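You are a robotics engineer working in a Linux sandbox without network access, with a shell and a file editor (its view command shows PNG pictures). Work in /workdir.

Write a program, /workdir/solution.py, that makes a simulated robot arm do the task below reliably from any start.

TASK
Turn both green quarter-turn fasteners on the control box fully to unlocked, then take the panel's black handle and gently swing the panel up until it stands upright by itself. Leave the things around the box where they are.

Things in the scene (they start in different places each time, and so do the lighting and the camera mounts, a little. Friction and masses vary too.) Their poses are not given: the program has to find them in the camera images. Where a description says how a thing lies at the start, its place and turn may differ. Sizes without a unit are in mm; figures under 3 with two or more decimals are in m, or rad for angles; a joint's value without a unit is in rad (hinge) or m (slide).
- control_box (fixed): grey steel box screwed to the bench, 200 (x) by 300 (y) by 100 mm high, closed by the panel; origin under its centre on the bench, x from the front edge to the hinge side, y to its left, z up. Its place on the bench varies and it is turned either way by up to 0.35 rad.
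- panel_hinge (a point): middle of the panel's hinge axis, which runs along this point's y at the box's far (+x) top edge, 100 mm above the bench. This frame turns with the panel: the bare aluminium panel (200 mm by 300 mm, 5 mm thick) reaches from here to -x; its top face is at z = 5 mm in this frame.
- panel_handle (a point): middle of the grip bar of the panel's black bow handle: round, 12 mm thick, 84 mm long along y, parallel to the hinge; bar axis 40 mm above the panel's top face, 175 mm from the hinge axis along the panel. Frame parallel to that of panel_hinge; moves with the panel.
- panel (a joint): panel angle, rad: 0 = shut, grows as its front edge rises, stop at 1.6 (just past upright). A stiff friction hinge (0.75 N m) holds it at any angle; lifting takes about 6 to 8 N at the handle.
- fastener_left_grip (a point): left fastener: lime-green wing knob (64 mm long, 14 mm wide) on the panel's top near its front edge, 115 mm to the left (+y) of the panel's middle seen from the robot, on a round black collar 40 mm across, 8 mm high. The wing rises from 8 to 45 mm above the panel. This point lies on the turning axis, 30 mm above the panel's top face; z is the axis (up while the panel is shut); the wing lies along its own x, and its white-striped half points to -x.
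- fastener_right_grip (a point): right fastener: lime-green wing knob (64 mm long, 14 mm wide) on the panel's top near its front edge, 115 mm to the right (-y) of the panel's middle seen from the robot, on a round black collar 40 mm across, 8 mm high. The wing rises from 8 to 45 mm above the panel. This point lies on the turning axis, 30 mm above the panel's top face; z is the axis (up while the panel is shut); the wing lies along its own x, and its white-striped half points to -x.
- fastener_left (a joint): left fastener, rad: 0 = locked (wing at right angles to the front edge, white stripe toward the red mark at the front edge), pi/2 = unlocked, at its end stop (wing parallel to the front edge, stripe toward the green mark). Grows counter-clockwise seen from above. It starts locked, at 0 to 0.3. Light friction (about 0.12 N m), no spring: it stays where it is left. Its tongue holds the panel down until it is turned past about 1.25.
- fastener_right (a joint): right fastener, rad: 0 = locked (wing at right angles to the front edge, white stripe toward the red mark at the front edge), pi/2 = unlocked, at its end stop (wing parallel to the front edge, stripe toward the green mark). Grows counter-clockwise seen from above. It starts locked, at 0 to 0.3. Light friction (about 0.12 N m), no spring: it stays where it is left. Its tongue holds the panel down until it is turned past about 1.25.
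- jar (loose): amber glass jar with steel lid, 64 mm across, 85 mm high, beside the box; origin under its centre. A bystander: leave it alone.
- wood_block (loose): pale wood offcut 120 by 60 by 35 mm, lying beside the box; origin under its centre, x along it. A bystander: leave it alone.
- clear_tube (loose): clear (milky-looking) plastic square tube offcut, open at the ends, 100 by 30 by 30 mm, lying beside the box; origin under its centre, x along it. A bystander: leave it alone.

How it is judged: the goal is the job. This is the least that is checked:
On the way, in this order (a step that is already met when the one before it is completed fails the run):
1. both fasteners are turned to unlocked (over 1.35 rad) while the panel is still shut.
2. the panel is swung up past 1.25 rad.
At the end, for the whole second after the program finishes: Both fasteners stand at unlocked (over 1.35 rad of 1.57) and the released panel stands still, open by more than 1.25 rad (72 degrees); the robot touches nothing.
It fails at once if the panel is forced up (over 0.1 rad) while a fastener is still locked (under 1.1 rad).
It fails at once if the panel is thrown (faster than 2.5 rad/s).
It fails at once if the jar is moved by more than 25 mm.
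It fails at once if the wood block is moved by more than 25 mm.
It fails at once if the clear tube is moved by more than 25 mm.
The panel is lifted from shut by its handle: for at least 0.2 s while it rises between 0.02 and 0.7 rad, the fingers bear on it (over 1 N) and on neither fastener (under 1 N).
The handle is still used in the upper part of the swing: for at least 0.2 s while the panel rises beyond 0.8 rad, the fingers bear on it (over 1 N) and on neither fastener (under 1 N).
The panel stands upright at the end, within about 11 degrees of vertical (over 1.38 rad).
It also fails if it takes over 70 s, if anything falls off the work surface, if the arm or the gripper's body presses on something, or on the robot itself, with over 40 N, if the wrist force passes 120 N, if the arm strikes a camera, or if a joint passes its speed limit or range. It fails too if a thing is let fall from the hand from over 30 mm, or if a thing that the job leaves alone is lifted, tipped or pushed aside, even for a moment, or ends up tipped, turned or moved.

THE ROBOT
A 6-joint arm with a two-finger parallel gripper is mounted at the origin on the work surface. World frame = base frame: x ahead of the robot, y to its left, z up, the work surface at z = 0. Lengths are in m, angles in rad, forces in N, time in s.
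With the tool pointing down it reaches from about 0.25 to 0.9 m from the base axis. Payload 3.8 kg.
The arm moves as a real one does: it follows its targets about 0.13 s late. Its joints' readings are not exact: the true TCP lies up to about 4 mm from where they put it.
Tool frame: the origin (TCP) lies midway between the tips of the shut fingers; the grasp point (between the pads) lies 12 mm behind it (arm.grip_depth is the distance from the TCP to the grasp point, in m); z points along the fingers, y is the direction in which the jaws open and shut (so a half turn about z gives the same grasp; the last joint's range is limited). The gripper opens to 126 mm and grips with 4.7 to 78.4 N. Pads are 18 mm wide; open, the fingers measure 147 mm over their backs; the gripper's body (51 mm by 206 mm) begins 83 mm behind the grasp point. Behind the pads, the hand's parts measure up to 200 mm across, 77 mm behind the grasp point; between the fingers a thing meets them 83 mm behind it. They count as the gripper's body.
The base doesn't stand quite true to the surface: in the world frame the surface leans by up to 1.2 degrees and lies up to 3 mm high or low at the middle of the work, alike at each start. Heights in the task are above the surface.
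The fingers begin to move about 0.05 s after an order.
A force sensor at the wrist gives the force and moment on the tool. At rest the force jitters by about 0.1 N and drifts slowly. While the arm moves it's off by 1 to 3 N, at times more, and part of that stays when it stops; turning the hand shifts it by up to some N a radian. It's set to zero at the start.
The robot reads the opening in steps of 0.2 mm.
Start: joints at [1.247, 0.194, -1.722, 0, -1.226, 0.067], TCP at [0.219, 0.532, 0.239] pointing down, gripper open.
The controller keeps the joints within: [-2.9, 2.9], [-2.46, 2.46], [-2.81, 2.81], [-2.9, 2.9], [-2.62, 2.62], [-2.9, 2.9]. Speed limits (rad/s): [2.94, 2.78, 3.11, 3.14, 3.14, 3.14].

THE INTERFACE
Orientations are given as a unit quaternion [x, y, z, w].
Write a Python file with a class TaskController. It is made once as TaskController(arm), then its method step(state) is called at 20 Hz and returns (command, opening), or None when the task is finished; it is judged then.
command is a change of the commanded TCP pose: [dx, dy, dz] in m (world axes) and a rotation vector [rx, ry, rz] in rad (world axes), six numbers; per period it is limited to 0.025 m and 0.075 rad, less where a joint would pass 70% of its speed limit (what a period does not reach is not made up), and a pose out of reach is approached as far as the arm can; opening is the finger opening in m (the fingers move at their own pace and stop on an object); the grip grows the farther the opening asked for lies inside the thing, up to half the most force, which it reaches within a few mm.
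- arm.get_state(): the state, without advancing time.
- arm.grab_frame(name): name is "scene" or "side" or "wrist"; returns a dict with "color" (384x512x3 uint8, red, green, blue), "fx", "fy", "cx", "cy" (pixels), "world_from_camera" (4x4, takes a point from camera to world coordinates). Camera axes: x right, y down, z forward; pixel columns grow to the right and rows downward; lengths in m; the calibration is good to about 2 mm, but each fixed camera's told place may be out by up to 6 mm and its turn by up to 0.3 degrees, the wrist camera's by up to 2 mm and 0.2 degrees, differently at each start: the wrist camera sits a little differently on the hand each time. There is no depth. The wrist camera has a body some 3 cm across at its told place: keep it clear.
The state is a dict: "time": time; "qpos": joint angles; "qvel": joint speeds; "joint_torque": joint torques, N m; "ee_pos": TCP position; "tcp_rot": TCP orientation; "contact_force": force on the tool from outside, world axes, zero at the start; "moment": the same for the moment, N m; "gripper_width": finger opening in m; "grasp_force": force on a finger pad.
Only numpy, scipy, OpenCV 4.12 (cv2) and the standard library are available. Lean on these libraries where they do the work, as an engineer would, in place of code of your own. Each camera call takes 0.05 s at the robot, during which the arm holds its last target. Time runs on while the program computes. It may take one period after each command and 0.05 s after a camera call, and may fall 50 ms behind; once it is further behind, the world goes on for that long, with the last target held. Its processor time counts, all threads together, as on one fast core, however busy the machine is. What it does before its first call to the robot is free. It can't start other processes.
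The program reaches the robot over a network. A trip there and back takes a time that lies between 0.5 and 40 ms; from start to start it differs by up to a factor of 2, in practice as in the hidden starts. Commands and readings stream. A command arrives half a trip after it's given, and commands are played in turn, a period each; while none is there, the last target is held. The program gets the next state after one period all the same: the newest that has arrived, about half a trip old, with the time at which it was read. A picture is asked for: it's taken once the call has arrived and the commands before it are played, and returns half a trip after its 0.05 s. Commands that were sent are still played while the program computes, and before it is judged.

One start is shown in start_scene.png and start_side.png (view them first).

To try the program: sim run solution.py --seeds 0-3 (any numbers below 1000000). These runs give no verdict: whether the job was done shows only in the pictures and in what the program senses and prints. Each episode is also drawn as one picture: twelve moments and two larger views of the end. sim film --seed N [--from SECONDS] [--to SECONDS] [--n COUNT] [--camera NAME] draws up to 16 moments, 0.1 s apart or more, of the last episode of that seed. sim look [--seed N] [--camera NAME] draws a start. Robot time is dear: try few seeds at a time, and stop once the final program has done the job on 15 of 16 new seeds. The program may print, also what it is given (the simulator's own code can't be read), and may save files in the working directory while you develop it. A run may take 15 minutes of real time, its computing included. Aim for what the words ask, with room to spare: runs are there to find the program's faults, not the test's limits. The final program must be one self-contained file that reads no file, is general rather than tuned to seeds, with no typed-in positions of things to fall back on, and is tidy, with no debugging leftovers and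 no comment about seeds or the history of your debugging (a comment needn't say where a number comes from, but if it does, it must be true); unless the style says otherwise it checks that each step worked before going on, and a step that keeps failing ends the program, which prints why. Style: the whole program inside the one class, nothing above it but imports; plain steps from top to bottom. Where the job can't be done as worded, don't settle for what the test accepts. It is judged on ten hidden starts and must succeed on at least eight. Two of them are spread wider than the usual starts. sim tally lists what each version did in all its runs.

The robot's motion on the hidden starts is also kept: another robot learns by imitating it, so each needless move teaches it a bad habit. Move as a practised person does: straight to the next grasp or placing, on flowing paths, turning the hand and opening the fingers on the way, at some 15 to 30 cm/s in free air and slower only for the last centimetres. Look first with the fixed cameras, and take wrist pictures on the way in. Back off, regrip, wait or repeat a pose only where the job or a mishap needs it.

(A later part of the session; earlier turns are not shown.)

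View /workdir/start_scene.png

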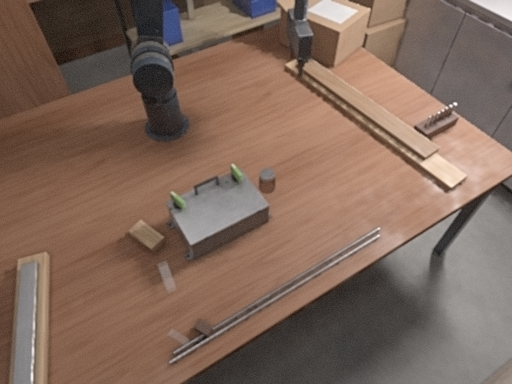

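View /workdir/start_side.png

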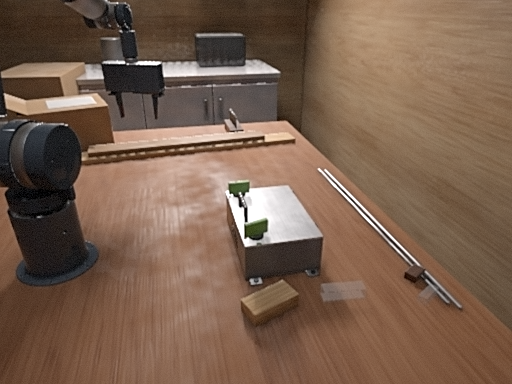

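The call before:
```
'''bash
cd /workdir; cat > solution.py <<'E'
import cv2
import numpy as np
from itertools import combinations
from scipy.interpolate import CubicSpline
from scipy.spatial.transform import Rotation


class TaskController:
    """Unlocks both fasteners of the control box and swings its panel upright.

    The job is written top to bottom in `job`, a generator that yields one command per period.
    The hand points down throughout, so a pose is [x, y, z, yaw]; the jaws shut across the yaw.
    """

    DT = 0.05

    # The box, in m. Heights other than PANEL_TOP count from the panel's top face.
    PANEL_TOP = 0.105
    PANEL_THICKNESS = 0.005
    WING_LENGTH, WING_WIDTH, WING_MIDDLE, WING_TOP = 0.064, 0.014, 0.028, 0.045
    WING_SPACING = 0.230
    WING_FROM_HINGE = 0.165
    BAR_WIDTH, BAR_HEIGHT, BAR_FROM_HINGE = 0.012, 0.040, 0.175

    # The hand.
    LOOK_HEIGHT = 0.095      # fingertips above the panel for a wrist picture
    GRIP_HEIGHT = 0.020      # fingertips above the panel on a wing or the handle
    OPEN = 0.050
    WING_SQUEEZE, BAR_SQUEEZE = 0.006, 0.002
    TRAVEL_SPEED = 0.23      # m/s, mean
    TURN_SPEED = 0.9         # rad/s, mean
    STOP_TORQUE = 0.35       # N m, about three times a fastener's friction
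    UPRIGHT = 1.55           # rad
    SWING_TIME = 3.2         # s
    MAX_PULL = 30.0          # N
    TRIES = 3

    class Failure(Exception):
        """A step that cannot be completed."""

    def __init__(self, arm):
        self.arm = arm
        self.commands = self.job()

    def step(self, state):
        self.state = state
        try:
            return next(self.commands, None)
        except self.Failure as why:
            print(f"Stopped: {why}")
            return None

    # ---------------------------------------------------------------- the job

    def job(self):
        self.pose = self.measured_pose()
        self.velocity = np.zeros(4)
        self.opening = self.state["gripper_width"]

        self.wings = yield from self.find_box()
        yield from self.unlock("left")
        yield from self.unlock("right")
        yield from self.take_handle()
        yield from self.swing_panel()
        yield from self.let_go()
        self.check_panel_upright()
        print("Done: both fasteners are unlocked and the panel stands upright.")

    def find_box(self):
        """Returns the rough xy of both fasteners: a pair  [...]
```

```text
seed 0: ran (17.91 s)
  peaks (forces smoothed over 0.04 s; joint_speed as a share of its limit): {'wrist_N': 17.94, 'joint_speed': 0.41}
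  printed:
    look (array([0.5799, 0.0941]), array([ 0.4, -3.8]), np.float64(0.256))
    look (array([ 0.4964, -0.1201]), array([-1.5,  2.5]), np.float64(0.174))
    Done: both fasteners are unlocked and the panel stands upright.
    wings {'left': array([0.58069932, 0.09394571]), 'right': array([ 0.49705025, -0.11996382])} yaw -0.3727661220295409 sp 0.22968337632797073
    data/r_1799218500976441373.pkl
seed 0 drawn, picture: /workdir/pics/film_4_0.png
1 run
 0.00 ock/travel_to_look/glide [ 219.2  530.4  237.4] 1.178 [-0.4  0.5 -0.0] 1.180 F [ 0.0  0.0  0.0] Mz 0.00 w 126.2 g 0.0
 0.30 ock/travel_to_look/glide [ 233.1  513.7  238.1] 1.125 [-12.5  15.8  -0.6] 1.172 F [-1.0  0.7  0.3] Mz 0.01 w 90.8 g 0.0
 0.55 ock/travel_to_look/glide [ 263.5  477.3  239.3] 1.008 [-22.7  26.3  -0.4] 1.093 F [-0.7  0.0 -0.9] Mz 0.01 w 51.0 g 0.0
 0.80 ock/travel_to_look/glide [ 305.9  426.3  240.3] 0.844 [-29.7  35.7   0.6] 0.958 F [-0.3  0.5 -0.6] Mz -0.01 w 49.9 g 0.0
 1.05 ock/travel_to_look/glide [ 356.2  365.9  240.7] 0.650 [-35.0  41.8   1.2] 0.784 F [ 0.5  0.1  0.1] Mz -0.00 w 49.9 g 0.0
 1.30 ock/travel_to_look/glide [ 409.9  301.4  239.9] 0.442 [-37.2  44.4   2.3] 0.585 F [-0.2 -0.5 -0.3] Mz -0.01 w 49.9 g 0.0
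 1.55 ock/travel_to_look/glide [ 462.8  238.0  237.2] 0.238 [-38.3  41.7   4.5] 0.377 F [ 1.1 -0.3  0.2] Mz -0.02 w 49.9 g 0.0
 1.80 ock/travel_to_look/glide [ 510.5  180.7  232.1] 0.055 [-35.8  36.6   6.4] 0.177 F [ 1.0 -1.0 -0.3] Mz -0.02 w 49.9 g 0.0
 2.05 ock/travel_to_look/glide [ 548.6  134.9  224.0] -0.093 [-29.0  28.4   8.7] 0.002 F [ 2.8 -1.7  0.1] Mz -0.03 w 49.9 g 0.0
 2.30 ock/travel_to_look/glide [ 572.9  105.8  212.3] -0.186 [-19.0  16.5  11.3] -0.130 F [ 1.6 -1.5  0.4] Mz -0.03 w 49.9 g 0.0
 2.55 unlock/glide             [ 579.9   97.4  196.3] -0.212 [-3.8  3.7 13.0] -0.201 F [ 0.0  0.0  0.0] Mz 0.00 w 49.9 g 0.0
 2.65 unlock/glide             [ 580.2   97.0  192.1] -0.211 [-1.2  1.7 11.0] -0.210 F [-0.0  0.1 -0.5] Mz 0.01 w 49.9 g 0.0
 2.70 unlock/glide             [ 580.4   96.6  187.5] -0.207 [-0.3  2.0 14.0] -0.211 F [-0.8  0.5 -0.6] Mz 0.00 w 49.9 g 0.0
 2.75 unlock/glide             [ 580.6   96.2  182.4] -0.202 [  1.2   2.7  17.5] -0.211 F [-0.6  0.6 -0.3] Mz -0.00 w 49.9 g 0.0
 2.80 unlock/glide             [ 580.7   95.9  177.1] -0.196 [  2.8   3.2  20.7] -0.212 F [ 0.2  0.5  0.4] Mz 0.01 w 49.9 g 0.0
 2.85 unlock/glide             [ 580.7   95.6  171.6] -0.188 [  3.5   3.4  22.4] -0.208 F [ 0.0 -0.0  1.0] Mz -0.00 w 49.9 g 0.0
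 2.90 unlock/glide             [ 580.7   95.3  166.0] -0.180 [  3.2   3.2  22.7] -0.203 F [ 0.1  0.2  0.7] Mz 0.00 w 49.9 g 0.0
 2.95 unlock/glide             [ 580.7   95.0  160.5] -0.171 [  2.4   2.8  22.1] -0.198 F [-0.1  0.6  0.6] Mz 0.01 w 49.9 g 0.0
 3.00 unlock/glide             [ 580.6   94.8  155.0] -0.162 [  1.6   2.4  21.1] -0.191 F [-0.8 -0.5  0.1] Mz 0.01 w 49.9 g 0.0
 3.05 unlock/glide             [ 580.6   94.7  149.7] -0.153 [  1.0   2.0  20.0] -0.183 F [-0.3 -0.1  0.2] Mz 0.01 w 49.9 g 0.0
 3.10 unlock/glide             [ 580.5   94.5  144.6] -0.144 [  0.6   1.7  19.0] -0.174 F [-0.1  1.0  0.1] Mz 0.00 w 49.9 g 0.0
 3.15 unlock/glide             [ 580.3   94.4  140.0] -0.135 [  0.5   1.5  17.9] -0.166 F [-0.3  0.5 -0.5] Mz 0.01 w 49.9 g 0.0
 3.20 unlock/glide             [ 580.2   94.3  135.8] -0.127 [  0.5   1.3  16.7] -0.156 F [-0.7  0.2 -0.3] Mz 0.00 w 49.9 g 0.0
 3.25 unlock/glide             [ 580.1   94.2  132.2] -0.120 [  0.6   1.2  15.2] -0.148 F [-0.3  0.3  0.1] Mz 0.00 w 49.9 g 0.0
 3.30 unlock/glide             [ 580.0   94.1  129.2] -0.114 [  0.5   1.1  13.5] -0.139 F [-0.5  0.4 -0.6] Mz 0.02 w 49.9 g 0.0
 3.35 unlock/glide             [ 580.0   94.1  126.9] -0.109 [  0.4   1.0  11.4] -0.131 F [-0.7 -0.1 -0.1] Mz 0.02 w 49.9 g 0.0
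 3.40 unlock/glide             [ 579.9   94.1  125.5] -0.106 [ 0.3  0.9  9.0] -0.123 F [-0.9  0.4 -0.1] Mz 0.01 w 49.9 g 0.0
 3.45 unlock/glide             [ 579.9   94.1  125.0] -0.105 [ 0.2  0.8  6.2] -0.117 F [-0.8  0.7  0.1] Mz 0.02 w 49.9 g 0.0
 3.50 unlock/close_on          [ 579.9   94.1  125.0] -0.105 [ 0.0  0.7  3.7] -0.112 F [ 0.0  0.0  0.0] Mz 0.00 w 49.9 g 0.0
 3.55 unlock/close_on          [ 579.9   94.1  125.0] -0.105 [-0.1  0.7  2.0] -0.109 F [-0.1 -0.4 -0.1] Mz -0.00 w 49.9 g 0.0
 3.60 unlock/close_on          [ 579.9   94.1  125.0] -0.105 [-0.1  0.7  1.2] -0.107 F [-0.4 -0.3 -0.1] Mz -0.01 w 45.1 g 0.0
 3.65 unlock/close_on          [ 579.9   94.1  125.0] -0.105 [ 0.1  0.7  1.0] -0.106 F [-0.2 -0.4  0.1] Mz -0.01 w 36.1 g 0.0
 3.70 unlock/close_on          [ 579.9   94.1  125.0] -0.105 [ 0.2  0.8  1.0] -0.106 F [-0.2 -0.4  0.3] Mz -0.00 w 25.7 g 0.0
 3.75 unlock/close_on          [ 579.9   94.1  125.0] -0.105 [ 0.3  0.8  1.0] -0.105 F [-0.0 -0.3  0.2] Mz 0.00 w 15.2 g 0.0
 3.80 unlock/close_on          [ 579.9   94.0  125.0] -0.105 [ 0.3  0.8  1.0] -0.105 F [-0.2 -3.3  1.3] Mz -0.10 w 13.9 g 39.2
 3.85 unlock/turn_to_stop      [ 579.9   94.0  125.0] -0.101 [ 0.3  0.8  1.0] -0.105 F [-0.4 -3.2  1.3] Mz -0.11 w 13.9 g 39.2
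 3.90 unlock/turn_to_stop      [ 579.9   93.9  125.0] -0.090 [ 0.3  0.9  1.0] -0.105 F [-0.3 -3.4  1.2] Mz -0.09 w 13.9 g 39.2
 3.95 unlock/turn_to_stop      [ 579.9   93.9  125.0] -0.071 [ 0.3  0.9  1.0] -0.104 F [-0.4 -3.2  1.2] Mz -0.13 w 13.9 g 39.2
 4.00 unlock/turn_to_stop      [ 579.9   93.8  125.0] -0.046 [ 0.3  1.0  1.0] -0.099 F [-0.7 -3.0  1.4] Mz -0.12 w 13.9 g 39.2
 4.05 unlock/turn_to_stop      [ 579.9   93.8  125.0] -0.015 [ 0.3  1.0  1.0] -0.088 F [-0.3 -3.4  1.4] Mz -0.12 w 13.9 g 39.2
 4.10 unlock/turn_to_stop      [ 579.9   93.7  125.0] 0.021 [ 0.3  1.1  1.0] -0.072 F [-0.1 -4.1  1.5] Mz -0.14 w 13.9 g 39.2
 4.15 unlock/turn_to_stop      [ 579.8   93.6  125.0] 0.063 [ 0.3  1.1  1.0] -0.049 F [-0.3 -3.4  1.5] Mz -0.14 w 13.9 g 39.2
 4.20 unlock/turn_to_stop      [ 579.8   93.6  125.0] 0.109 [ 0.3  1.0  1.0] -0.021 F [-1.3  1.3  2.2] Mz -0.13 w 13.9 g 39.2
 4.25 unlock/turn_to_stop      [ 579.8   93.7  125.0] 0.159 [ 0.4  1.0  1.0] 0.013 F [-1.5  2.0  2.3] Mz -0.13 w 13.9 g 39.2
 4.30 unlock/turn_to_stop      [ 579.8   93.7  125.0] 0.212 [ 0.4  1.0  1.0] 0.052 F [-1.4  1.3  1.8] Mz -0.14 w 13.9 g 39.2
 4.35 unlock/turn_to_stop      [ 579.8   93.7  125.0] 0.268 [ 0.4  0.9  1.0] 0.096 F [-1.6 -0.1  1.3] Mz -0.13 w 13.9 g 39.2
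 4.40 unlock/turn_to_stop      [ 579.8   93.7  125.0] 0.326 [ 0.4  0.9  1.0] 0.143 F [-1.8 -0.5  1.8] Mz -0.14 w 13.9 g 39.2
 4.45 unlock/turn_to_stop      [ 579.8   93.7  125.0] 0.386 [ 0.4  0.9  1.0] 0.195 F [-0.6 -1.7  1.3] Mz -0.14 w 13.9 g 39.2
 4.50 unlock/turn_to_stop      [ 579.8   93.6  125.0] 0.448 [ 0.4  0.9  1.0] 0.249 F [-0.5 -3.3  1.3] Mz -0.13 w 13.9 g 39.2
 4.55 unlock/turn_to_stop      [ 579.8   93.5  125.0] 0.510 [ 0.4  1.0  1.0] 0.306 F [ 0.3 -3.9  0.9] Mz -0.14 w 13.9 g 39.2
 4.60 unlock/turn_to_stop      [ 579.8   93.5  125.0] 0.572 [ 0.4  0.9  1.0] 0.365 F [-0.1 -2.5  1.3] Mz -0.13 w 13.9 g 39.2
 4.65 unlock/turn_to_stop      [ 579.8   93.5  125.0] 0.635 [ 0.4  0.8  1.0] 0.425 F [-0.8  0.8  1.1] Mz -0.12 w 13.9 g 39.2
 4.70 unlock/turn_to_stop      [ 579.8   93.5  125.0] 0.696 [ 0.4  0.8  1.0] 0.486 F [-1.0  0.5  1.4] Mz -0.13 w 13.9 g 39.2
 4.75 unlock/turn_to_stop      [ 579.8   93.5  125.0] 0.756 [ 0.4  0.8  1.0] 0.548 F [-0.4 -0.6  1.0] Mz -0.13 w 13.9 g 39.2
 4.80 unlock/turn_to_stop      [ 579.8   93.5  125.0] 0.814 [ 0.5  0.7  1.0] 0.610 F [-0.0 -0.2  0.0] Mz -0.14 w 13.9 g 39.2
 4.85 unlock/turn_to_stop      [ 579.8   93.5  125.0] 0.870 [ 0.5  0.7  1.0] 0.671 F [ 0.8 -0.8 -0.3] Mz -0.12 w 13.9 g 39.2
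 4.90 unlock/turn_to_stop      [ 579.8   93.5  125.0] 0.923 [ 0.5  0.7  1.0] 0.731 F [ 0.4 -0.9  0.5] Mz -0.12 w 13.9 g 39.2
 4.95 unlock/turn_to_stop      [ 579.8   93.5  125.0] 0.973 [ 0.6  0.6  1.0] 0.789 F [-0.2 -0.9  0.7] Mz -0.13 w 13.9 g 39.2
 5.00 unlock/turn_to_stop      [ 579.8   93.5  125.0] 1.018 [ 0.6  0.6  1.0] 0.845 F [ 0.4 -1.5  0.2] Mz -0.12 w 13.9 g 39.2
 5.05 unlock/turn_to_stop      [ 579.8   93.5  125.0] 1.060 [ 0.6  0.6  1.0] 0.899 F [ 0.8 -1.5 -0.3] Mz -0.12 w 13.9 g 39.2
 5.10 unlock/turn_to_stop      [ 579.8   93.5  125.0] 1.096 [ 0.6  0.5  1.0] 0.949 F [ 0.7 -1.2 -1.1] Mz -0.12 w 13.9 g 39.2
 5.15 unlock/turn_to_stop      [ 579.8   93.5  125.0] 1.126 [ 0.7  0.5  1.0] 0.996 F [-0.6 -2.0 -0.6] Mz -0.12 w 13.9 g 39.2
 5.20 unlock/turn_to_stop      [ 579.8   93.5  125.0] 1.151 [ 0.7  0.5  1.0] 1.038 F [ 0.1 -2.3 -0.1] Mz -0.12 w 13.9 g 39.2
 5.25 unlock/turn_to_stop      [ 579.8   93.5  125.0] 1.169 [ 0.7  0.6  1.0] 1.076 F [ 0.5 -2.7 -0.1] Mz -0.11 w 13.9 g 39.2
 5.30 unlock/turn_to_stop      [ 579.8   93.5  125.0] 1.184 [ 0.7  0.5  1.0] 1.108 F [ 1.5 -1.8 -0.9] Mz -0.12 w 13.9 g 39.2
 5.35 unlock/turn_to_stop      [ 579.8   93.5  125.0] 1.199 [ 0.8  0.5  1.0] 1.135 F [ 1.4 -1.4 -0.4] Mz -0.12 w 13.9 g 39.2
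 5.40 unlock/turn_to_stop      [ 579.8   93.5  125.0] 1.214 [ 0.8  0.5  1.0] 1.156 F [ 1.4 -1.1 -1.4] Mz -0.11 w 13.9 g 39.2
 5.45 unlock/turn_to_stop      [ 579.9   93.4  125.0] 1.229 [ 0.8  0.5  1.0] 1.175 F [ 1.8 -1.5 -1.0] Mz -0.12 w 13.9 g 39.2
 5.50 unlock/turn_to_stop      [ 579.9   93.4  125.0] 1.244 [ 0.8  0.5  1.0] 1.191 F [ 1.9 -1.6 -1.6] Mz -0.11 w 13.9 g 39.2
 5.55 unlock/turn_to_stop      [ 579.9   93.4  125.0] 1.259 [ 0.8  0.5  1.0] 1.207 F [ 0.2 -1.7  0.5] Mz -0.14 w 13.9 g 39.2
 5.60 unlock/release           [ 579.9   93.4  125.0] 1.259 [ 0.8  0.5  1.0] 1.221 F [ 0.3 -1.7 -0.3] Mz -0.54 w 13.9 g 39.4
 5.65 unlock/release           [ 579.9   93.4  125.0] 1.259 [ 0.8  0.5  1.0] 1.235 F [ 0.5 -1.7 -0.5] Mz -0.85 w 14.0 g 39.8
 5.85 ock/travel_to_look/glide [ 579.0   91.2  137.1] 1.244 [  1.6   2.7 -11.1] 1.257 F [ 0.0  0.2  0.0] Mz -0.00 w 45.8 g 0.0
 6.10 ock/travel_to_look/glide [ 573.3   76.1  167.7] 1.141 [  0.6  12.1 -26.3] 1.222 F [-0.0  1.0 -0.3] Mz -0.00 w 49.9 g 0.0
 6.35 ock/travel_to_look/glide [ 560.6   42.6  192.8] 0.912 [ 10.6  25.7 -15.1] 1.077 F [-0.1  0.2  0.6] Mz -0.00 w 49.9 g 0.0
 6.60 ock/travel_to_look/glide [543.5  -2.4 209.4] 0.605 [16.2 33.2 -6.7] 0.819 F [ 0.5 -0.5 -0.0] Mz -0.01 w 49.9 g 0.0
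 6.85 ock/travel_to_look/glide [525.5 -50.0 217.6] 0.281 [16.4 33.9 -0.9] 0.502 F [ 2.4 -0.6  1.2] Mz -0.01 w 49.9 g 0.0
 7.10 ock/travel_to_look/glide [509.8 -91.4 217.4] -0.002 [ 14.5  28.3   4.9] 0.187 F [ 1.9 -0.9  1.0] Mz -0.02 w 49.9 g 0.0
 7.35 ock/travel_to_look/glide [ 499.8 -117.7  209.0] -0.181 [  7.7  17.0  10.7] -0.068 F [ 2.5 -2.0  0.9] Mz -0.03 w 49.9 g 0.0
 7.55 unlock/glide             [ 497.7 -123.1  196.4] -0.218 [  2.7   4.5  16.2] -0.187 F [ 0.0  0.0  0.0] Mz 0.00 w 49.9 g 0.0
 7.66 unlock/glide             [ 497.5 -123.5  192.2] -0.220 [  1.9   1.4  16.1] -0.210 F [-0.3 -0.2 -0.0] Mz -0.02 w 49.9 g 0.0
 7.71 unlock/glide             [ 497.4 -123.7  187.5] -0.221 [  1.8   1.3  18.5] -0.214 F [-0.4  0.4  0.3] Mz 0.00 w 49.9 g 0.0
 7.76 unlock/glide             [ 497.2 -123.7  182.5] -0.221 [  2.1   1.2  20.4] -0.216 F [-0.1  0.3  0.9] Mz -0.00 w 49.9 g 0.0
 7.81 unlock/glide             [ 497.1 -123.7  177.2] -0.221 [  2.3   1.1  21.4] -0.218 F [ 0.4  0.2  0.3] Mz -0.01 w 49.9 g 0.0
 7.86 unlock/glide             [ 497.0 -123.5  171.7] -0.219 [  2.1   0.9  21.6] -0.219 F [ 0.6  0.0  1.0] Mz -0.01 w 49.9 g 0.0
 7.91 unlock/glide             [ 496.9 -123.3  166.1] -0.217 [  1.6   0.6  21.4] -0.220 F [-0.0  0.8  0.6] Mz -0.00 w 49.9 g 0.0
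 7.96 unlock/glide             [ 496.8 -123.0  160.5] -0.215 [  1.1   0.4  20.8] -0.220 F [-0.4  0.1  0.1] Mz -0.00 w 49.9 g 0.0
 8.01 unlock/glide             [ 496.7 -122.7  155.0] -0.212 [  0.7   0.2  20.2] -0.220 F [-0.4 -0.2 -0.2] Mz -0.00 w 49.9 g 0.0
 8.06 unlock/glide             [ 496.6 -122.3  149.7] -0.209 [ 0.4 -0.1 19.6] -0.220 F [ 0.0  0.3 -0.4] Mz -0.00 w 49.9 g 0.0
 8.11 unlock/glide             [ 496.6 -121.9  144.7] -0.206 [ 0.2 -0.5 18.8] -0.218 F [-0.1 -0.0  0.3] Mz -0.01 w 49.9 g 0.0
 8.16 unlock/glide             [ 496.5 -121.5  140.0] -0.202 [ 0.1 -0.8 17.9] -0.215 F [-0.4 -0.1 -0.1] Mz -0.01 w 49.9 g 0.0
 8.21 unlock/glide             [ 496.5 -121.2  135.8] -0.200 [-0.1 -1.2 16.7] -0.213 F [-0.9  0.4  0.4] Mz 0.01 w 49.9 g 0.0
 8.26 unlock/glide             [ 496.5 -120.8  132.2] -0.197 [-0.2 -1.5 15.2] -0.210 F [ 0.4 -0.2 -0.1] Mz -0.00 w 49.9 g 0.0
 8.31 unlock/glide             [ 496.5 -120.6  129.2] -0.194 [-0.3 -1.7 13.4] -0.207 F [-0.3 -0.1 -0.1] Mz -0.00 w 49.9 g 0.0
 8.36 unlock/glide             [ 496.5 -120.3  126.9] -0.193 [-0.5 -1.9 11.3] -0.205 F [-0.2 -0.8 -0.2] Mz -0.01 w 49.9 g 0.0
 8.41 unlock/glide             [ 496.4 -120.2  125.5] -0.191 [-0.6 -2.1  8.9] -0.203 F [-0.2 -0.0 -0.1] Mz -0.00 w 49.9 g 0.0
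 8.46 unlock/glide             [ 496.4 -120.1  125.0] -0.191 [-0.7 -2.1  6.2] -0.201 F [-0.2 -0.2 -0.1] Mz -0.00 w 49.9 g 0.0
 8.51 unlock/close_on          [ 496.4 -120.1  125.0] -0.191 [-0.7 -1.8  3.7] -0.199 F [ 0.0  0.0  0.0] Mz 0.00 w 49.9 g 0.0
 8.56 unlock/close_on          [ 496.4 -120.1  125.0] -0.191 [-0.7 -1.3  2.0] -0.197 F [-0.1 -0.6  0.1] Mz 0.00 w 49.9 g 0.0
 8.61 unlock/close_on          [ 496.4 -120.1  125.0] -0.191 [-0.5 -0.8  1.2] -0.195 F [-0.2 -0.9 -0.2] Mz -0.00 w 45.1 g 0.0
 8.66 unlock/close_on          [ 496.4 -120.1  125.0] -0.191 [-0.3 -0.4  1.0] -0.194 F [-0.2 -0.9  0.1] Mz -0.01 w 36.1 g 0.0
 8.71 unlock/close_on          [ 496.4 -120.1  125.0] -0.191 [ 0.0 -0.1  1.0] -0.193 F [-0.1 -0.8  0.5] Mz -0.00 w 25.7 g 0.0
 8.76 unlock/close_on          [ 496.4 -120.1  125.0] -0.191 [ 0.1  0.2  1.0] -0.192 F [ 0.2 -0.7  0.7] Mz 0.00 w 15.2 g 0.6
 8.81 unlock/close_on          [ 496.5 -120.0  125.0] -0.191 [ 0.2  0.5  1.0] -0.192 F [ 0.2  6.0  2.9] Mz -0.11 w 13.9 g 39.0
 8.86 unlock/turn_to_stop      [ 496.5 -120.0  125.0] -0.187 [ 0.3  0.6  1.0] -0.191 F [-1.2 -0.4  2.6] Mz -0.12 w 13.9 g 39.0
 8.91 unlock/turn_to_stop      [ 496.5 -120.0  125.0] -0.176 [ 0.3  0.6  1.0] -0.191 F [-1.2 -0.6  2.7] Mz -0.11 w 13.9 g 39.0
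 8.96 unlock/turn_to_stop      [ 496.5 -120.0  125.0] -0.157 [ 0.3  0.6  1.0] -0.190 F [-1.2 -0.7  2.7] Mz -0.12 w 13.9 g 39.0
 9.01 unlock/turn_to_stop      [ 496.5 -120.0  125.0] -0.133 [ 0.3  0.6  1.0] -0.185 F [-1.3 -0.7  2.9] Mz -0.11 w 13.9 g 39.0
 9.06 unlock/turn_to_stop      [ 496.5 -120.0  125.0] -0.102 [ 0.3  0.6  1.0] -0.175 F [-1.7 -1.0  2.6] Mz -0.13 w 13.9 g 39.0
 9.11 unlock/turn_to_stop      [ 496.5 -120.0  125.0] -0.065 [ 0.3  0.6  1.0] -0.158 F [-1.6 -1.2  2.5] Mz -0.13 w 13.9 g 39.0
 9.16 unlock/turn_to_stop      [ 496.5 -120.0  125.0] -0.024 [ 0.3  0.6  1.0] -0.136 F [-1.0 -1.1  2.7] Mz -0.13 w 13.9 g 39.0
 9.21 unlock/turn_to_stop      [ 496.4 -120.0  125.0] 0.022 [ 0.3  0.6  1.0] -0.108 F [-1.7 -2.1  2.3] Mz -0.12 w 13.9 g 39.0
 9.26 unlock/turn_to_stop      [ 496.4 -120.0  125.0] 0.072 [ 0.3  0.6  1.0] -0.074 F [-1.3 -2.1  2.8] Mz -0.12 w 13.9 g 39.0
 9.31 unlock/turn_to_stop      [ 496.4 -120.1  125.0] 0.125 [ 0.3  0.7  1.0] -0.035 F [-1.4 -3.0  2.2] Mz -0.13 w 13.9 g 39.0
 9.36 unlock/turn_to_stop      [ 496.4 -120.1  125.0] 0.181 [ 0.3  0.7  1.0] 0.008 F [-1.0 -2.6  2.2] Mz -0.13 w 13.9 g 39.0
< truncated lines 126-146 >
...w 13.9 g 39.1
10.46 unlock/turn_to_stop      [ 495.7 -124.6  125.0] 1.201 [ 1.3  4.7  1.0] 1.151 F [ 1.1  3.5  0.2] Mz -0.09 w 13.9 g 39.1
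10.51 unlock/turn_to_stop      [ 495.7 -124.6  125.0] 1.216 [ 1.3  4.6  1.0] 1.170 F [ 1.2  3.2  0.6] Mz -0.11 w 13.9 g 39.1
10.56 unlock/turn_to_stop      [ 495.7 -124.5  125.0] 1.231 [ 1.3  4.6  1.0] 1.186 F [ 1.4  3.2  0.4] Mz -0.10 w 13.9 g 39.1
10.61 unlock/turn_to_stop      [ 495.7 -124.5  125.0] 1.246 [ 1.3  4.5  1.0] 1.202 F [ 1.7  2.8  0.2] Mz -0.10 w 13.9 g 39.1
10.66 unlock/turn_to_stop      [ 495.8 -124.4  125.0] 1.261 [ 1.3  4.5  1.0] 1.217 F [ 2.5  2.6 -0.1] Mz -0.28 w 13.9 g 39.2
10.71 unlock/release           [ 495.8 -124.4  125.0] 1.261 [ 1.3  4.5  1.0] 1.231 F [ 2.7  2.4 -0.5] Mz -0.59 w 14.0 g 39.4
10.76 unlock/release           [ 495.8 -124.4  125.0] 1.261 [ 1.3  4.5  1.0] 1.245 F [ 0.3  2.4  0.8] Mz -0.84 w 14.0 g 39.9
10.81 take_handle/glide        [ 496.1 -123.4  125.0] 1.260 [ 0.9  3.3  1.0] 1.258 F [ 0.0  0.0  0.0] Mz 0.00 w 19.0 g 0.0
10.86 take_handle/glide        [ 496.9 -120.5  125.0] 1.259 [-0.0 -0.0  1.0] 1.263 F [ 0.3  0.6  0.4] Mz -0.00 w 27.9 g 0.0
10.91 take_handle/glide        [ 498.3 -115.9  125.0] 1.256 [-1.5 -5.0  1.0] 1.263 F [ 0.6  0.3  0.3] Mz 0.00 w 38.5 g 0.0
10.96 take_handle/glide        [ 500.0 -109.9  125.0] 1.253 [ -3.2 -11.0   1.0] 1.263 F [ 0.4  0.5  0.1] Mz -0.00 w 46.0 g 0.0
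11.01 take_handle/glide        [ 502.1 -102.7  125.0] 1.249 [ -5.3 -17.9   1.0] 1.258 F [ 0.1 -0.3 -0.1] Mz -0.00 w 48.6 g 0.0
11.06 take_handle/glide        [504.5 -94.6 125.0] 1.245 [ -7.2 -24.0   0.9] 1.252 F [ 0.5 -0.7  0.6] Mz -0.00 w 49.6 g 0.0
11.11 take_handle/glide        [507.1 -85.8 125.0] 1.240 [ -8.9 -28.4   0.5] 1.247 F [ 0.1 -1.2 -0.1] Mz -0.01 w 49.8 g 0.0
11.16 take_handle/glide        [509.9 -76.4 125.0] 1.235 [-10.4 -31.2  -0.1] 1.243 F [-0.3  0.4 -0.5] Mz -0.00 w 49.9 g 0.0
11.21 take_handle/glide        [512.7 -66.9 125.0] 1.229 [-11.9 -32.9  -0.9] 1.239 F [-0.4  0.8 -0.5] Mz -0.00 w 49.9 g 0.0
11.26 take_handle/glide        [515.5 -57.4 125.0] 1.224 [-12.7 -33.9  -1.4] 1.235 F [-0.3 -0.3  0.3] Mz -0.01 w 49.9 g 0.0
11.31 take_handle/glide        [518.2 -48.0 125.0] 1.219 [-12.7 -34.1  -1.5] 1.231 F [ 0.2 -0.3  0.3] Mz -0.00 w 49.9 g 0.0
11.36 take_handle/glide        [520.8 -39.2 125.0] 1.214 [-12.3 -33.6  -1.5] 1.226 F [ 0.1 -0.1  0.2] Mz -0.01 w 49.9 g 0.0
11.41 take_handle/glide        [523.2 -31.1 125.0] 1.210 [-11.4 -32.2  -1.4] 1.222 F [ 0.8 -0.3 -0.8] Mz -0.01 w 49.9 g 0.0
11.46 take_handle/glide        [525.3 -23.9 125.0] 1.206 [-10.4 -30.0  -1.3] 1.218 F [ 1.0  0.2 -0.5] Mz 0.00 w 49.9 g 0.0
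11.51 take_handle/glide        [527.1 -17.9 125.0] 1.203 [ -9.2 -27.0  -1.3] 1.213 F [ 0.7  0.7 -0.7] Mz -0.01 w 49.9 g 0.0
11.56 take_handle/glide        [528.4 -13.3 125.0] 1.200 [ -7.7 -23.1  -1.3] 1.210 F [ 0.1  0.7  0.3] Mz -0.01 w 49.9 g 0.0
11.61 take_handle/glide        [529.3 -10.4 125.0] 1.199 [ -6.1 -18.4  -1.3] 1.206 F [ 0.1  0.7  0.3] Mz -0.00 w 49.9 g 0.0
11.66 take_handle/glide        [529.6  -9.4 125.0] 1.198 [ -4.3 -12.8  -1.3] 1.203 F [ 1.3  0.6  0.5] Mz -0.00 w 49.9 g 0.0
11.71 take_handle/close_on     [529.6  -9.4 125.0] 1.198 [-3.1 -7.5 -1.2] 1.201 F [ 0.0  0.0  0.0] Mz 0.00 w 49.9 g 0.0
11.76 take_handle/close_on     [529.6  -9.4 125.0] 1.198 [-2.0 -3.6 -0.9] 1.200 F [-0.1 -0.1  0.2] Mz 0.01 w 49.9 g 0.0
11.81 take_handle/close_on     [529.6  -9.4 125.0] 1.198 [-1.0 -1.2 -0.5] 1.200 F [ 0.1  0.1 -0.1] Mz 0.01 w 45.1 g 0.0
11.86 take_handle/close_on     [529.6  -9.4 125.0] 1.198 [-0.4 -0.2 -0.1] 1.199 F [-0.0 -0.2 -0.0] Mz 0.01 w 36.1 g 0.0
11.91 take_handle/close_on     [529.6  -9.4 125.0] 1.198 [-0.2  0.1  0.2] 1.198 F [ 0.3 -0.4  0.1] Mz 0.01 w 25.7 g 0.0
11.96 take_handle/close_on     [529.6  -9.4 125.0] 1.198 [-0.2  0.1  0.4] 1.198 F [ 0.4 -0.4 -0.3] Mz 0.00 w 16.1 g 0.0
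12.01 take_handle/close_on     [529.6  -9.4 125.0] 1.198 [-0.1  0.1  0.4] 1.197 F [ 1.4 -1.7 -1.4] Mz 0.01 w 12.1 g 1.9
12.06 take_handle/close_on     [530.0  -9.7 125.0] 1.198 [-0.1  0.3  0.6] 1.197 F [ 11.6 -10.1 -11.9] Mz -0.01 w 10.8 g 10.8
12.11 swing_panel              [530.3 -10.2 125.1] 1.198 [-0.3  0.8  0.7] 1.197 F [  7.4 -11.4 -10.5] Mz -0.00 w 10.6 g 23.0
12.16 swing_panel              [530.8 -10.6 125.5] 1.198 [-0.8  1.3  0.2] 1.197 F [  7.3 -11.3 -10.8] Mz 0.00 w 10.6 g 24.7
12.21 swing_panel              [531.3 -11.1 126.4] 1.198 [-1.3  1.7 -0.7] 1.197 F [  5.8 -11.3  -7.4] Mz -0.00 w 10.6 g 24.8
12.26 swing_panel              [531.7 -11.6 127.6] 1.198 [-1.7  2.3 -1.9] 1.197 F [  1.5 -10.9  -5.4] Mz -0.01 w 10.6 g 24.8
12.31 swing_panel              [532.2 -12.2 129.2] 1.198 [-2.2  2.8 -3.5] 1.197 F [  1.5 -11.3  -9.7] Mz 0.01 w 10.6 g 24.9
12.36 swing_panel              [532.9 -12.9 131.1] 1.198 [-2.9  3.5 -5.1] 1.197 F [  1.9 -12.7 -10.1] Mz 0.00 w 10.6 g 24.9
12.41 swing_panel              [533.7 -13.7 133.3] 1.198 [-3.5  4.3 -6.6] 1.198 F [  1.6 -16.1 -10.7] Mz -0.00 w 10.6 g 25.0
12.46 swing_panel              [534.6 -14.6 135.8] 1.198 [-4.2  5.0 -8.1] 1.199 F [  1.2 -14.5 -10.3] Mz -0.00 w 10.6 g 24.9
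12.51 swing_panel              [535.6 -15.2 138.6] 1.198 [-4.9  5.5 -9.7] 1.200 F [  0.7  -8.1 -10.0] Mz -0.02 w 10.6 g 24.9
12.56 swing_panel              [536.6 -15.6 141.7] 1.198 [ -5.6   5.6 -11.4] 1.201 F [-0.8  2.2 -8.7] Mz -0.04 w 10.6 g 24.9
12.61 swing_panel              [537.8 -15.8 145.1] 1.198 [ -6.4   5.5 -13.1] 1.202 F [-2.7 10.2 -6.8] Mz -0.06 w 10.6 g 25.1
12.66 swing_panel              [539.1 -15.8 148.8] 1.198 [ -7.1   5.2 -14.7] 1.202 F [-4.9 16.3 -5.2] Mz -0.10 w 10.6 g 25.4
12.71 swing_panel              [540.6 -15.9 152.7] 1.198 [ -7.9   5.0 -16.4] 1.203 F [-6.4 15.9 -5.0] Mz -0.12 w 10.6 g 25.6
12.76 swing_panel              [542.2 -16.3 156.8] 1.198 [ -8.7   5.1 -17.8] 1.203 F [-6.3 11.0 -5.7] Mz -0.10 w 10.6 g 25.8
12.81 swing_panel              [544.0 -16.9 160.9] 1.198 [ -9.5   5.4 -18.8] 1.203 F [-5.9  5.6 -6.8] Mz -0.05 w 10.6 g 26.2
12.86 swing_panel              [546.1 -17.7 165.2] 1.198 [-10.4   5.7 -19.5] 1.203 F [-6.0  1.1 -7.2] Mz -0.02 w 10.6 g 26.7
12.91 swing_panel              [548.3 -18.6 169.6] 1.198 [-11.2   6.1 -20.0] 1.202 F [-6.1 -0.2 -7.8] Mz -0.01 w 10.6 g 27.3
12.96 swing_panel              [550.8 -19.6 174.1] 1.198 [-12.0   6.4 -20.4] 1.202 F [-6.6  0.3 -6.1] Mz 0.01 w 10.6 g 28.0
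13.01 swing_panel              [553.4 -20.7 178.7] 1.198 [-12.9   6.8 -20.7] 1.202 F [-8.0  1.3 -6.2] Mz 0.01 w 10.6 g 28.9
13.06 swing_panel              [556.2 -21.8 183.4] 1.198 [-13.7   7.1 -21.1] 1.202 F [-9.3  3.1 -4.9] Mz -0.00 w 10.6 g 29.8
13.11 swing_panel              [559.2 -23.0 188.1] 1.198 [-14.6   7.4 -21.4] 1.202 F [-10.2   3.5  -4.9] Mz -0.00 w 10.6 g 29.4
13.16 swing_panel              [562.4 -24.3 192.8] 1.198 [-15.3   7.7 -21.4] 1.202 F [-10.7   2.9  -3.9] Mz -0.00 w 10.6 g 30.2
13.21 swing_panel              [565.9 -25.7 197.5] 1.198 [-16.0   8.1 -21.0] 1.202 F [-10.7   0.9  -4.4] Mz 0.02 w 10.8 g 31.5
13.26 swing_panel              [569.6 -27.3 202.1] 1.198 [-16.3   8.4 -20.3] 1.202 F [-8.7 -3.3 -7.1] Mz 0.01 w 10.8 g 30.1
13.31 swing_panel              [573.6 -29.2 206.4] 1.198 [-16.3   8.9 -18.9] 1.201 F [ -5.2  -8.9 -10.2] Mz -0.00 w 10.6 g 28.9
13.36 swing_panel              [577.9 -31.4 210.5] 1.198 [-16.2   9.4 -16.9] 1.201 F [  0.2 -13.0 -14.8] Mz -0.00 w 10.6 g 28.7
13.41 swing_panel              [582.5 -33.5 214.4] 1.198 [-16.3   9.8 -15.2] 1.201 F [  2.7  -8.5 -16.8] Mz 0.01 w 10.6 g 29.5
13.46 swing_panel              [587.3 -35.5 218.3] 1.198 [-16.7  10.0 -14.1] 1.201 F [ -0.0  -3.3 -13.6] Mz 0.02 w 10.6 g 29.0
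13.51 swing_panel              [592.2 -37.4 222.0] 1.198 [-17.3  10.2 -13.4] 1.201 F [ -0.3   0.4 -12.4] Mz 0.01 w 10.6 g 27.6
13.56 swing_panel              [597.1 -39.2 225.9] 1.198 [-18.2  10.4 -13.0] 1.201 F [-4.7  5.8 -6.3] Mz 0.00 w 10.6 g 28.8
13.61 swing_panel              [602.2 -41.2 229.6] 1.198 [-19.0  10.7 -12.7] 1.202 F [-6.1  4.4 -5.4] Mz 0.00 w 10.6 g 28.4
13.66 swing_panel              [607.3 -43.2 233.1] 1.198 [-19.6  10.9 -12.3] 1.202 F [-7.1  2.5 -4.4] Mz 0.01 w 10.6 g 27.2
13.71 swing_panel              [612.6 -45.2 236.5] 1.198 [-20.2  11.1 -11.8] 1.202 F [-9.8  5.1  0.4] Mz 0.01 w 10.6 g 28.5
13.76 swing_panel              [617.9 -47.3 239.6] 1.198 [-20.7  11.3 -11.0] 1.202 F [-8.4  2.1 -1.8] Mz -0.01 w 10.6 g 29.0
13.81 swing_panel              [623.3 -49.5 242.6] 1.198 [-20.9  11.4 -10.3] 1.202 F [-10.4   1.4   0.6] Mz 0.00 w 10.6 g 29.4
13.86 swing_panel              [628.8 -51.7 245.3] 1.198 [-21.0  11.6  -9.6] 1.202 F [-10.5   1.4   0.5] Mz 0.01 w 10.6 g 28.8
13.91 swing_panel              [634.3 -53.9 247.7] 1.198 [-21.2  11.7  -8.8] 1.202 F [-8.0  0.0 -2.6] Mz -0.00 w 10.6 g 28.3
13.96 swing_panel              [639.9 -56.1 249.9] 1.198 [-21.2  11.7  -8.0] 1.202 F [-10.0   1.3  -1.1] Mz 0.01 w 10.6 g 28.4
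14.01 swing_panel              [645.5 -58.3 251.8] 1.198 [-21.3  11.8  -7.2] 1.202 F [-7.2  0.9 -3.6] Mz 0.01 w 10.6 g 28.4
14.06 swing_panel              [651.0 -60.5 253.4] 1.198 [-21.3  11.8  -6.3] 1.202 F [-6.2  1.3 -5.5] Mz -0.00 w 10.6 g 28.5
14.11 swing_panel              [656.5 -62.7 254.9] 1.198 [-21.2  11.8  -5.5] 1.202 F [-8.4  1.5 -1.8] Mz 0.01 w 10.6 g 28.8
14.16 swing_panel              [662.0 -64.8 256.1] 1.198 [-21.0  11.8  -4.6] 1.202 F [-6.9  1.0 -5.1] Mz 0.01 w 10.6 g 28.5
14.21 swing_panel              [667.4 -67.0 257.1] 1.198 [-20.8  11.7  -3.9] 1.202 F [-6.5  0.8 -2.9] Mz -0.01 w 10.6 g 27.8
14.26 swing_panel              [672.6 -69.0 257.9] 1.198 [-20.6  11.6  -3.1] 1.202 F [-7.1  0.6 -4.0] Mz 0.00 w 10.6 g 27.7
14.31 swing_panel              [677.8 -71.1 258.4] 1.198 [-20.2  11.5  -2.3] 1.201 F [-7.0  0.6 -4.0] Mz 0.01 w 10.6 g 28.1
14.36 swing_panel              [682.8 -73.1 258.8] 1.198 [-19.7  11.4  -1.6] 1.201 F [-7.5  0.1 -3.3] Mz 0.01 w 10.6 g 28.5
14.41 swing_panel              [687.6 -75.0 259.1] 1.198 [-19.2  11.3  -1.0] 1.201 F [-6.5  0.1 -2.2] Mz 0.02 w 10.6 g 28.1
14.46 swing_panel              [692.3 -76.9 259.2] 1.198 [-18.6  11.1  -0.4] 1.201 F [-7.8  0.9 -1.3] Mz 0.02 w 10.6 g 27.7
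14.51 swing_panel              [696.7 -78.6 259.1] 1.198 [-18.0  10.9   0.1] 1.201 F [-6.7  0.8 -2.5] Mz 0.00 w 10.6 g 27.4
14.56 swing_panel              [701.0 -80.4 259.0] 1.198 [-17.3  10.6   0.7] 1.201 F [-6.9  0.8 -2.7] Mz 0.02 w 10.6 g 27.7
14.61 swing_panel              [705.1 -82.0 258.7] 1.198 [-16.5  10.4   1.2] 1.201 F [-6.6  0.1 -2.8] Mz 0.00 w 10.6 g 28.1
14.66 swing_panel              [708.9 -83.5 258.3] 1.198 [-15.7  10.1   1.6] 1.201 F [-7.3  0.8 -1.7] Mz 0.01 w 10.6 g 27.9
14.71 swing_panel              [712.5 -84.9 257.9] 1.198 [-14.9   9.8   1.8] 1.201 F [-7.4  1.1 -0.8] Mz 0.01 w 10.6 g 27.4
14.76 swing_panel              [715.8 -86.2 257.4] 1.198 [-14.1   9.5   2.1] 1.201 F [-6.7  1.0 -2.1] Mz -0.00 w 10.6 g 27.4
14.81 swing_panel              [718.8 -87.4 257.0] 1.198 [-13.1   9.2   2.3] 1.201 F [-6.4  1.4 -1.3] Mz 0.01 w 10.6 g 27.7
14.86 swing_panel              [721.6 -88.6 256.5] 1.198 [-12.2   8.9   2.4] 1.201 F [-6.8  0.5 -1.4] Mz 0.00 w 10.6 g 27.6
14.91 swing_panel              [724.1 -89.6 255.9] 1.198 [-11.2   8.5   2.5] 1.201 F [-7.1  0.7 -2.4] Mz 0.01 w 10.6 g 27.1
14.96 swing_panel              [726.2 -90.4 255.5] 1.198 [-10.2   8.2   2.5] 1.201 F [-6.7  1.2 -1.1] Mz 0.00 w 10.6 g 27.3
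15.01 swing_panel              [728.1 -91.2 255.0] 1.198 [-9.1  7.8  2.5] 1.201 F [-6.8  0.9 -3.1] Mz -0.01 w 10.6 g 27.5
15.06 swing_panel              [729.6 -91.8 254.6] 1.198 [-8.0  7.4  2.4] 1.201 F [-6.7  1.5 -1.2] Mz 0.01 w 10.6 g 26.9
15.11 swing_panel              [730.9 -92.3 254.3] 1.198 [-6.8  7.0  2.2] 1.201 F [-6.5  1.2 -1.1] Mz -0.00 w 10.6 g 27.2
15.16 swing_panel              [731.7 -92.7 254.0] 1.198 [-5.7  6.5  2.0] 1.201 F [-6.6  1.3 -1.7] Mz 0.00 w 10.6 g 27.1
15.21 swing_panel              [732.3 -92.9 253.9] 1.198 [-4.5  6.1  1.8] 1.201 F [-6.1  1.0  0.2] Mz 0.02 w 10.6 g 27.2
15.26 swing_panel              [732.5 -93.0 253.8] 1.198 [-3.2  5.6  1.5] 1.201 F [-6.2  1.5 -0.2] Mz 0.01 w 10.6 g 27.0
15.31 swing_panel/hold         [732.5 -93.0 253.8] 1.198 [-2.2  5.2  1.2] 1.201 F [-6.0  1.2 -0.8] Mz 0.01 w 10.6 g 27.0
15.36 swing_panel/hold         [732.5 -93.0 253.8] 1.198 [-1.5  4.9  1.0] 1.201 F [-5.8  1.2 -0.5] Mz 0.01 w 10.6 g 26.9
15.41 swing_panel/hold         [732.5 -93.0 253.8] 1.198 [-1.1  4.7  0.9] 1.201 F [-5.8  1.1 -0.9] Mz 0.00 w 10.6 g 26.8
15.46 let_go/release           [732.5 -93.0 253.8] 1.198 [-1.0  4.7  0.9] 1.201 F [-5.9  1.5 -0.6] Mz 0.01 w 10.6 g 26.8
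15.51 let_go/release           [732.5 -93.0 253.8] 1.198 [-1.0  4.7  0.9] 1.201 F [-5.9  1.3 -1.2] Mz 0.00 w 10.6 g 26.8
15.56 let_go/release           [732.5 -93.0 253.8] 1.198 [-0.7  4.6  1.1] 1.202 F [-0.7 -0.8 -0.2] Mz 0.02 w 15.6 g 0.0
15.61 let_go/glide             [732.5 -93.0 255.0] 1.198 [-0.4  4.5  0.2] 1.202 F [ 0.0  0.0  0.0] Mz 0.00 w 24.3 g 0.0
15.66 let_go/glide             [732.5 -93.0 258.5] 1.198 [-0.2  3.9 -3.0] 1.201 F [ 0.3 -0.1 -0.7] Mz -0.01 w 29.4 g 0.0
15.71 let_go/glide             [732.5 -93.0 263.8] 1.198 [-0.0  3.2 -8.0] 1.201 F [ 0.1  0.2  0.1] Mz -0.01 w 31.1 g 0.0
15.76 let_go/glide             [732.5 -93.0 270.7] 1.198 [  0.4   2.5 -14.3] 1.200 F [-0.0  0.1 -0.6] Mz -0.01 w 31.6 g 0.0
15.81 let_go/glide             [732.5 -93.0 278.6] 1.198 [  0.6   1.8 -20.6] 1.199 F [-0.2 -0.2 -0.8] Mz -0.02 w 31.8 g 0.0
15.86 let_go/glide             [732.5 -93.0 287.3] 1.198 [ -0.1   1.4 -26.4] 1.199 F [-0.4  0.2 -1.1] Mz -0.01 w 32.0 g 0.0
15.91 let_go/glide             [732.5 -93.0 296.3] 1.198 [ -0.3   1.1 -31.1] 1.198 F [-0.1  0.4 -1.2] Mz -0.00 w 32.0 g 0.0
15.96 let_go/glide             [732.5 -93.0 305.4] 1.198 [ -0.2   0.9 -34.1] 1.198 F [-0.0  0.1 -1.4] Mz -0.01 w 32.0 g 0.0
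16.01 let_go/glide             [732.5 -93.0 314.0] 1.198 [  0.0   0.7 -34.6] 1.198 F [-0.7  0.0 -0.3] Mz -0.00 w 32.0 g 0.0
16.06 let_go/glide             [732.5 -93.0 322.0] 1.198 [  0.4   0.6 -32.8] 1.198 F [ 0.4 -0.4 -0.2] Mz 0.00 w 32.0 g 0.0
16.11 let_go/glide             [732.5 -93.0 328.8] 1.198 [  0.9   0.5 -29.6] 1.198 F [-0.2 -0.2  0.6] Mz -0.01 w 32.0 g 0.0
16.16 let_go/glide             [732.5 -93.0 334.1] 1.198 [  1.3   0.5 -25.2] 1.198 F [-0.3 -0.1  0.3] Mz -0.01 w 32.0 g 0.0
16.21 let_go/glide             [732.5 -93.0 337.6] 1.198 [  1.6   0.5 -20.0] 1.198 F [-0.2 -0.6  0.0] Mz -0.01 w 32.0 g 0.0
16.26 let_go/glide             [732.5 -93.0 338.8] 1.198 [  1.7   0.5 -13.5] 1.198 F [-0.2 -0.4  0.2] Mz -0.00 w 32.0 g 0.0
16.31 let_go/hold              [732.5 -93.0 338.8] 1.198 [ 1.7  0.5 -7.2] 1.198 F [-0.5 -0.7  0.8] Mz 0.00 w 32.0 g 0.0
16.36 let_go/hold              [732.5 -93.0 338.8] 1.198 [ 1.8  0.5 -2.7] 1.198 F [-0.1 -0.5  0.7] Mz -0.00 w 32.0 g 0.0
16.41                          [732.5 -93.0 338.8] 1.198 [ 1.7  0.5 -0.1] 1.198 F [-0.3 -0.3  0.7] Mz -0.02 w 32.0 g 0.0
```

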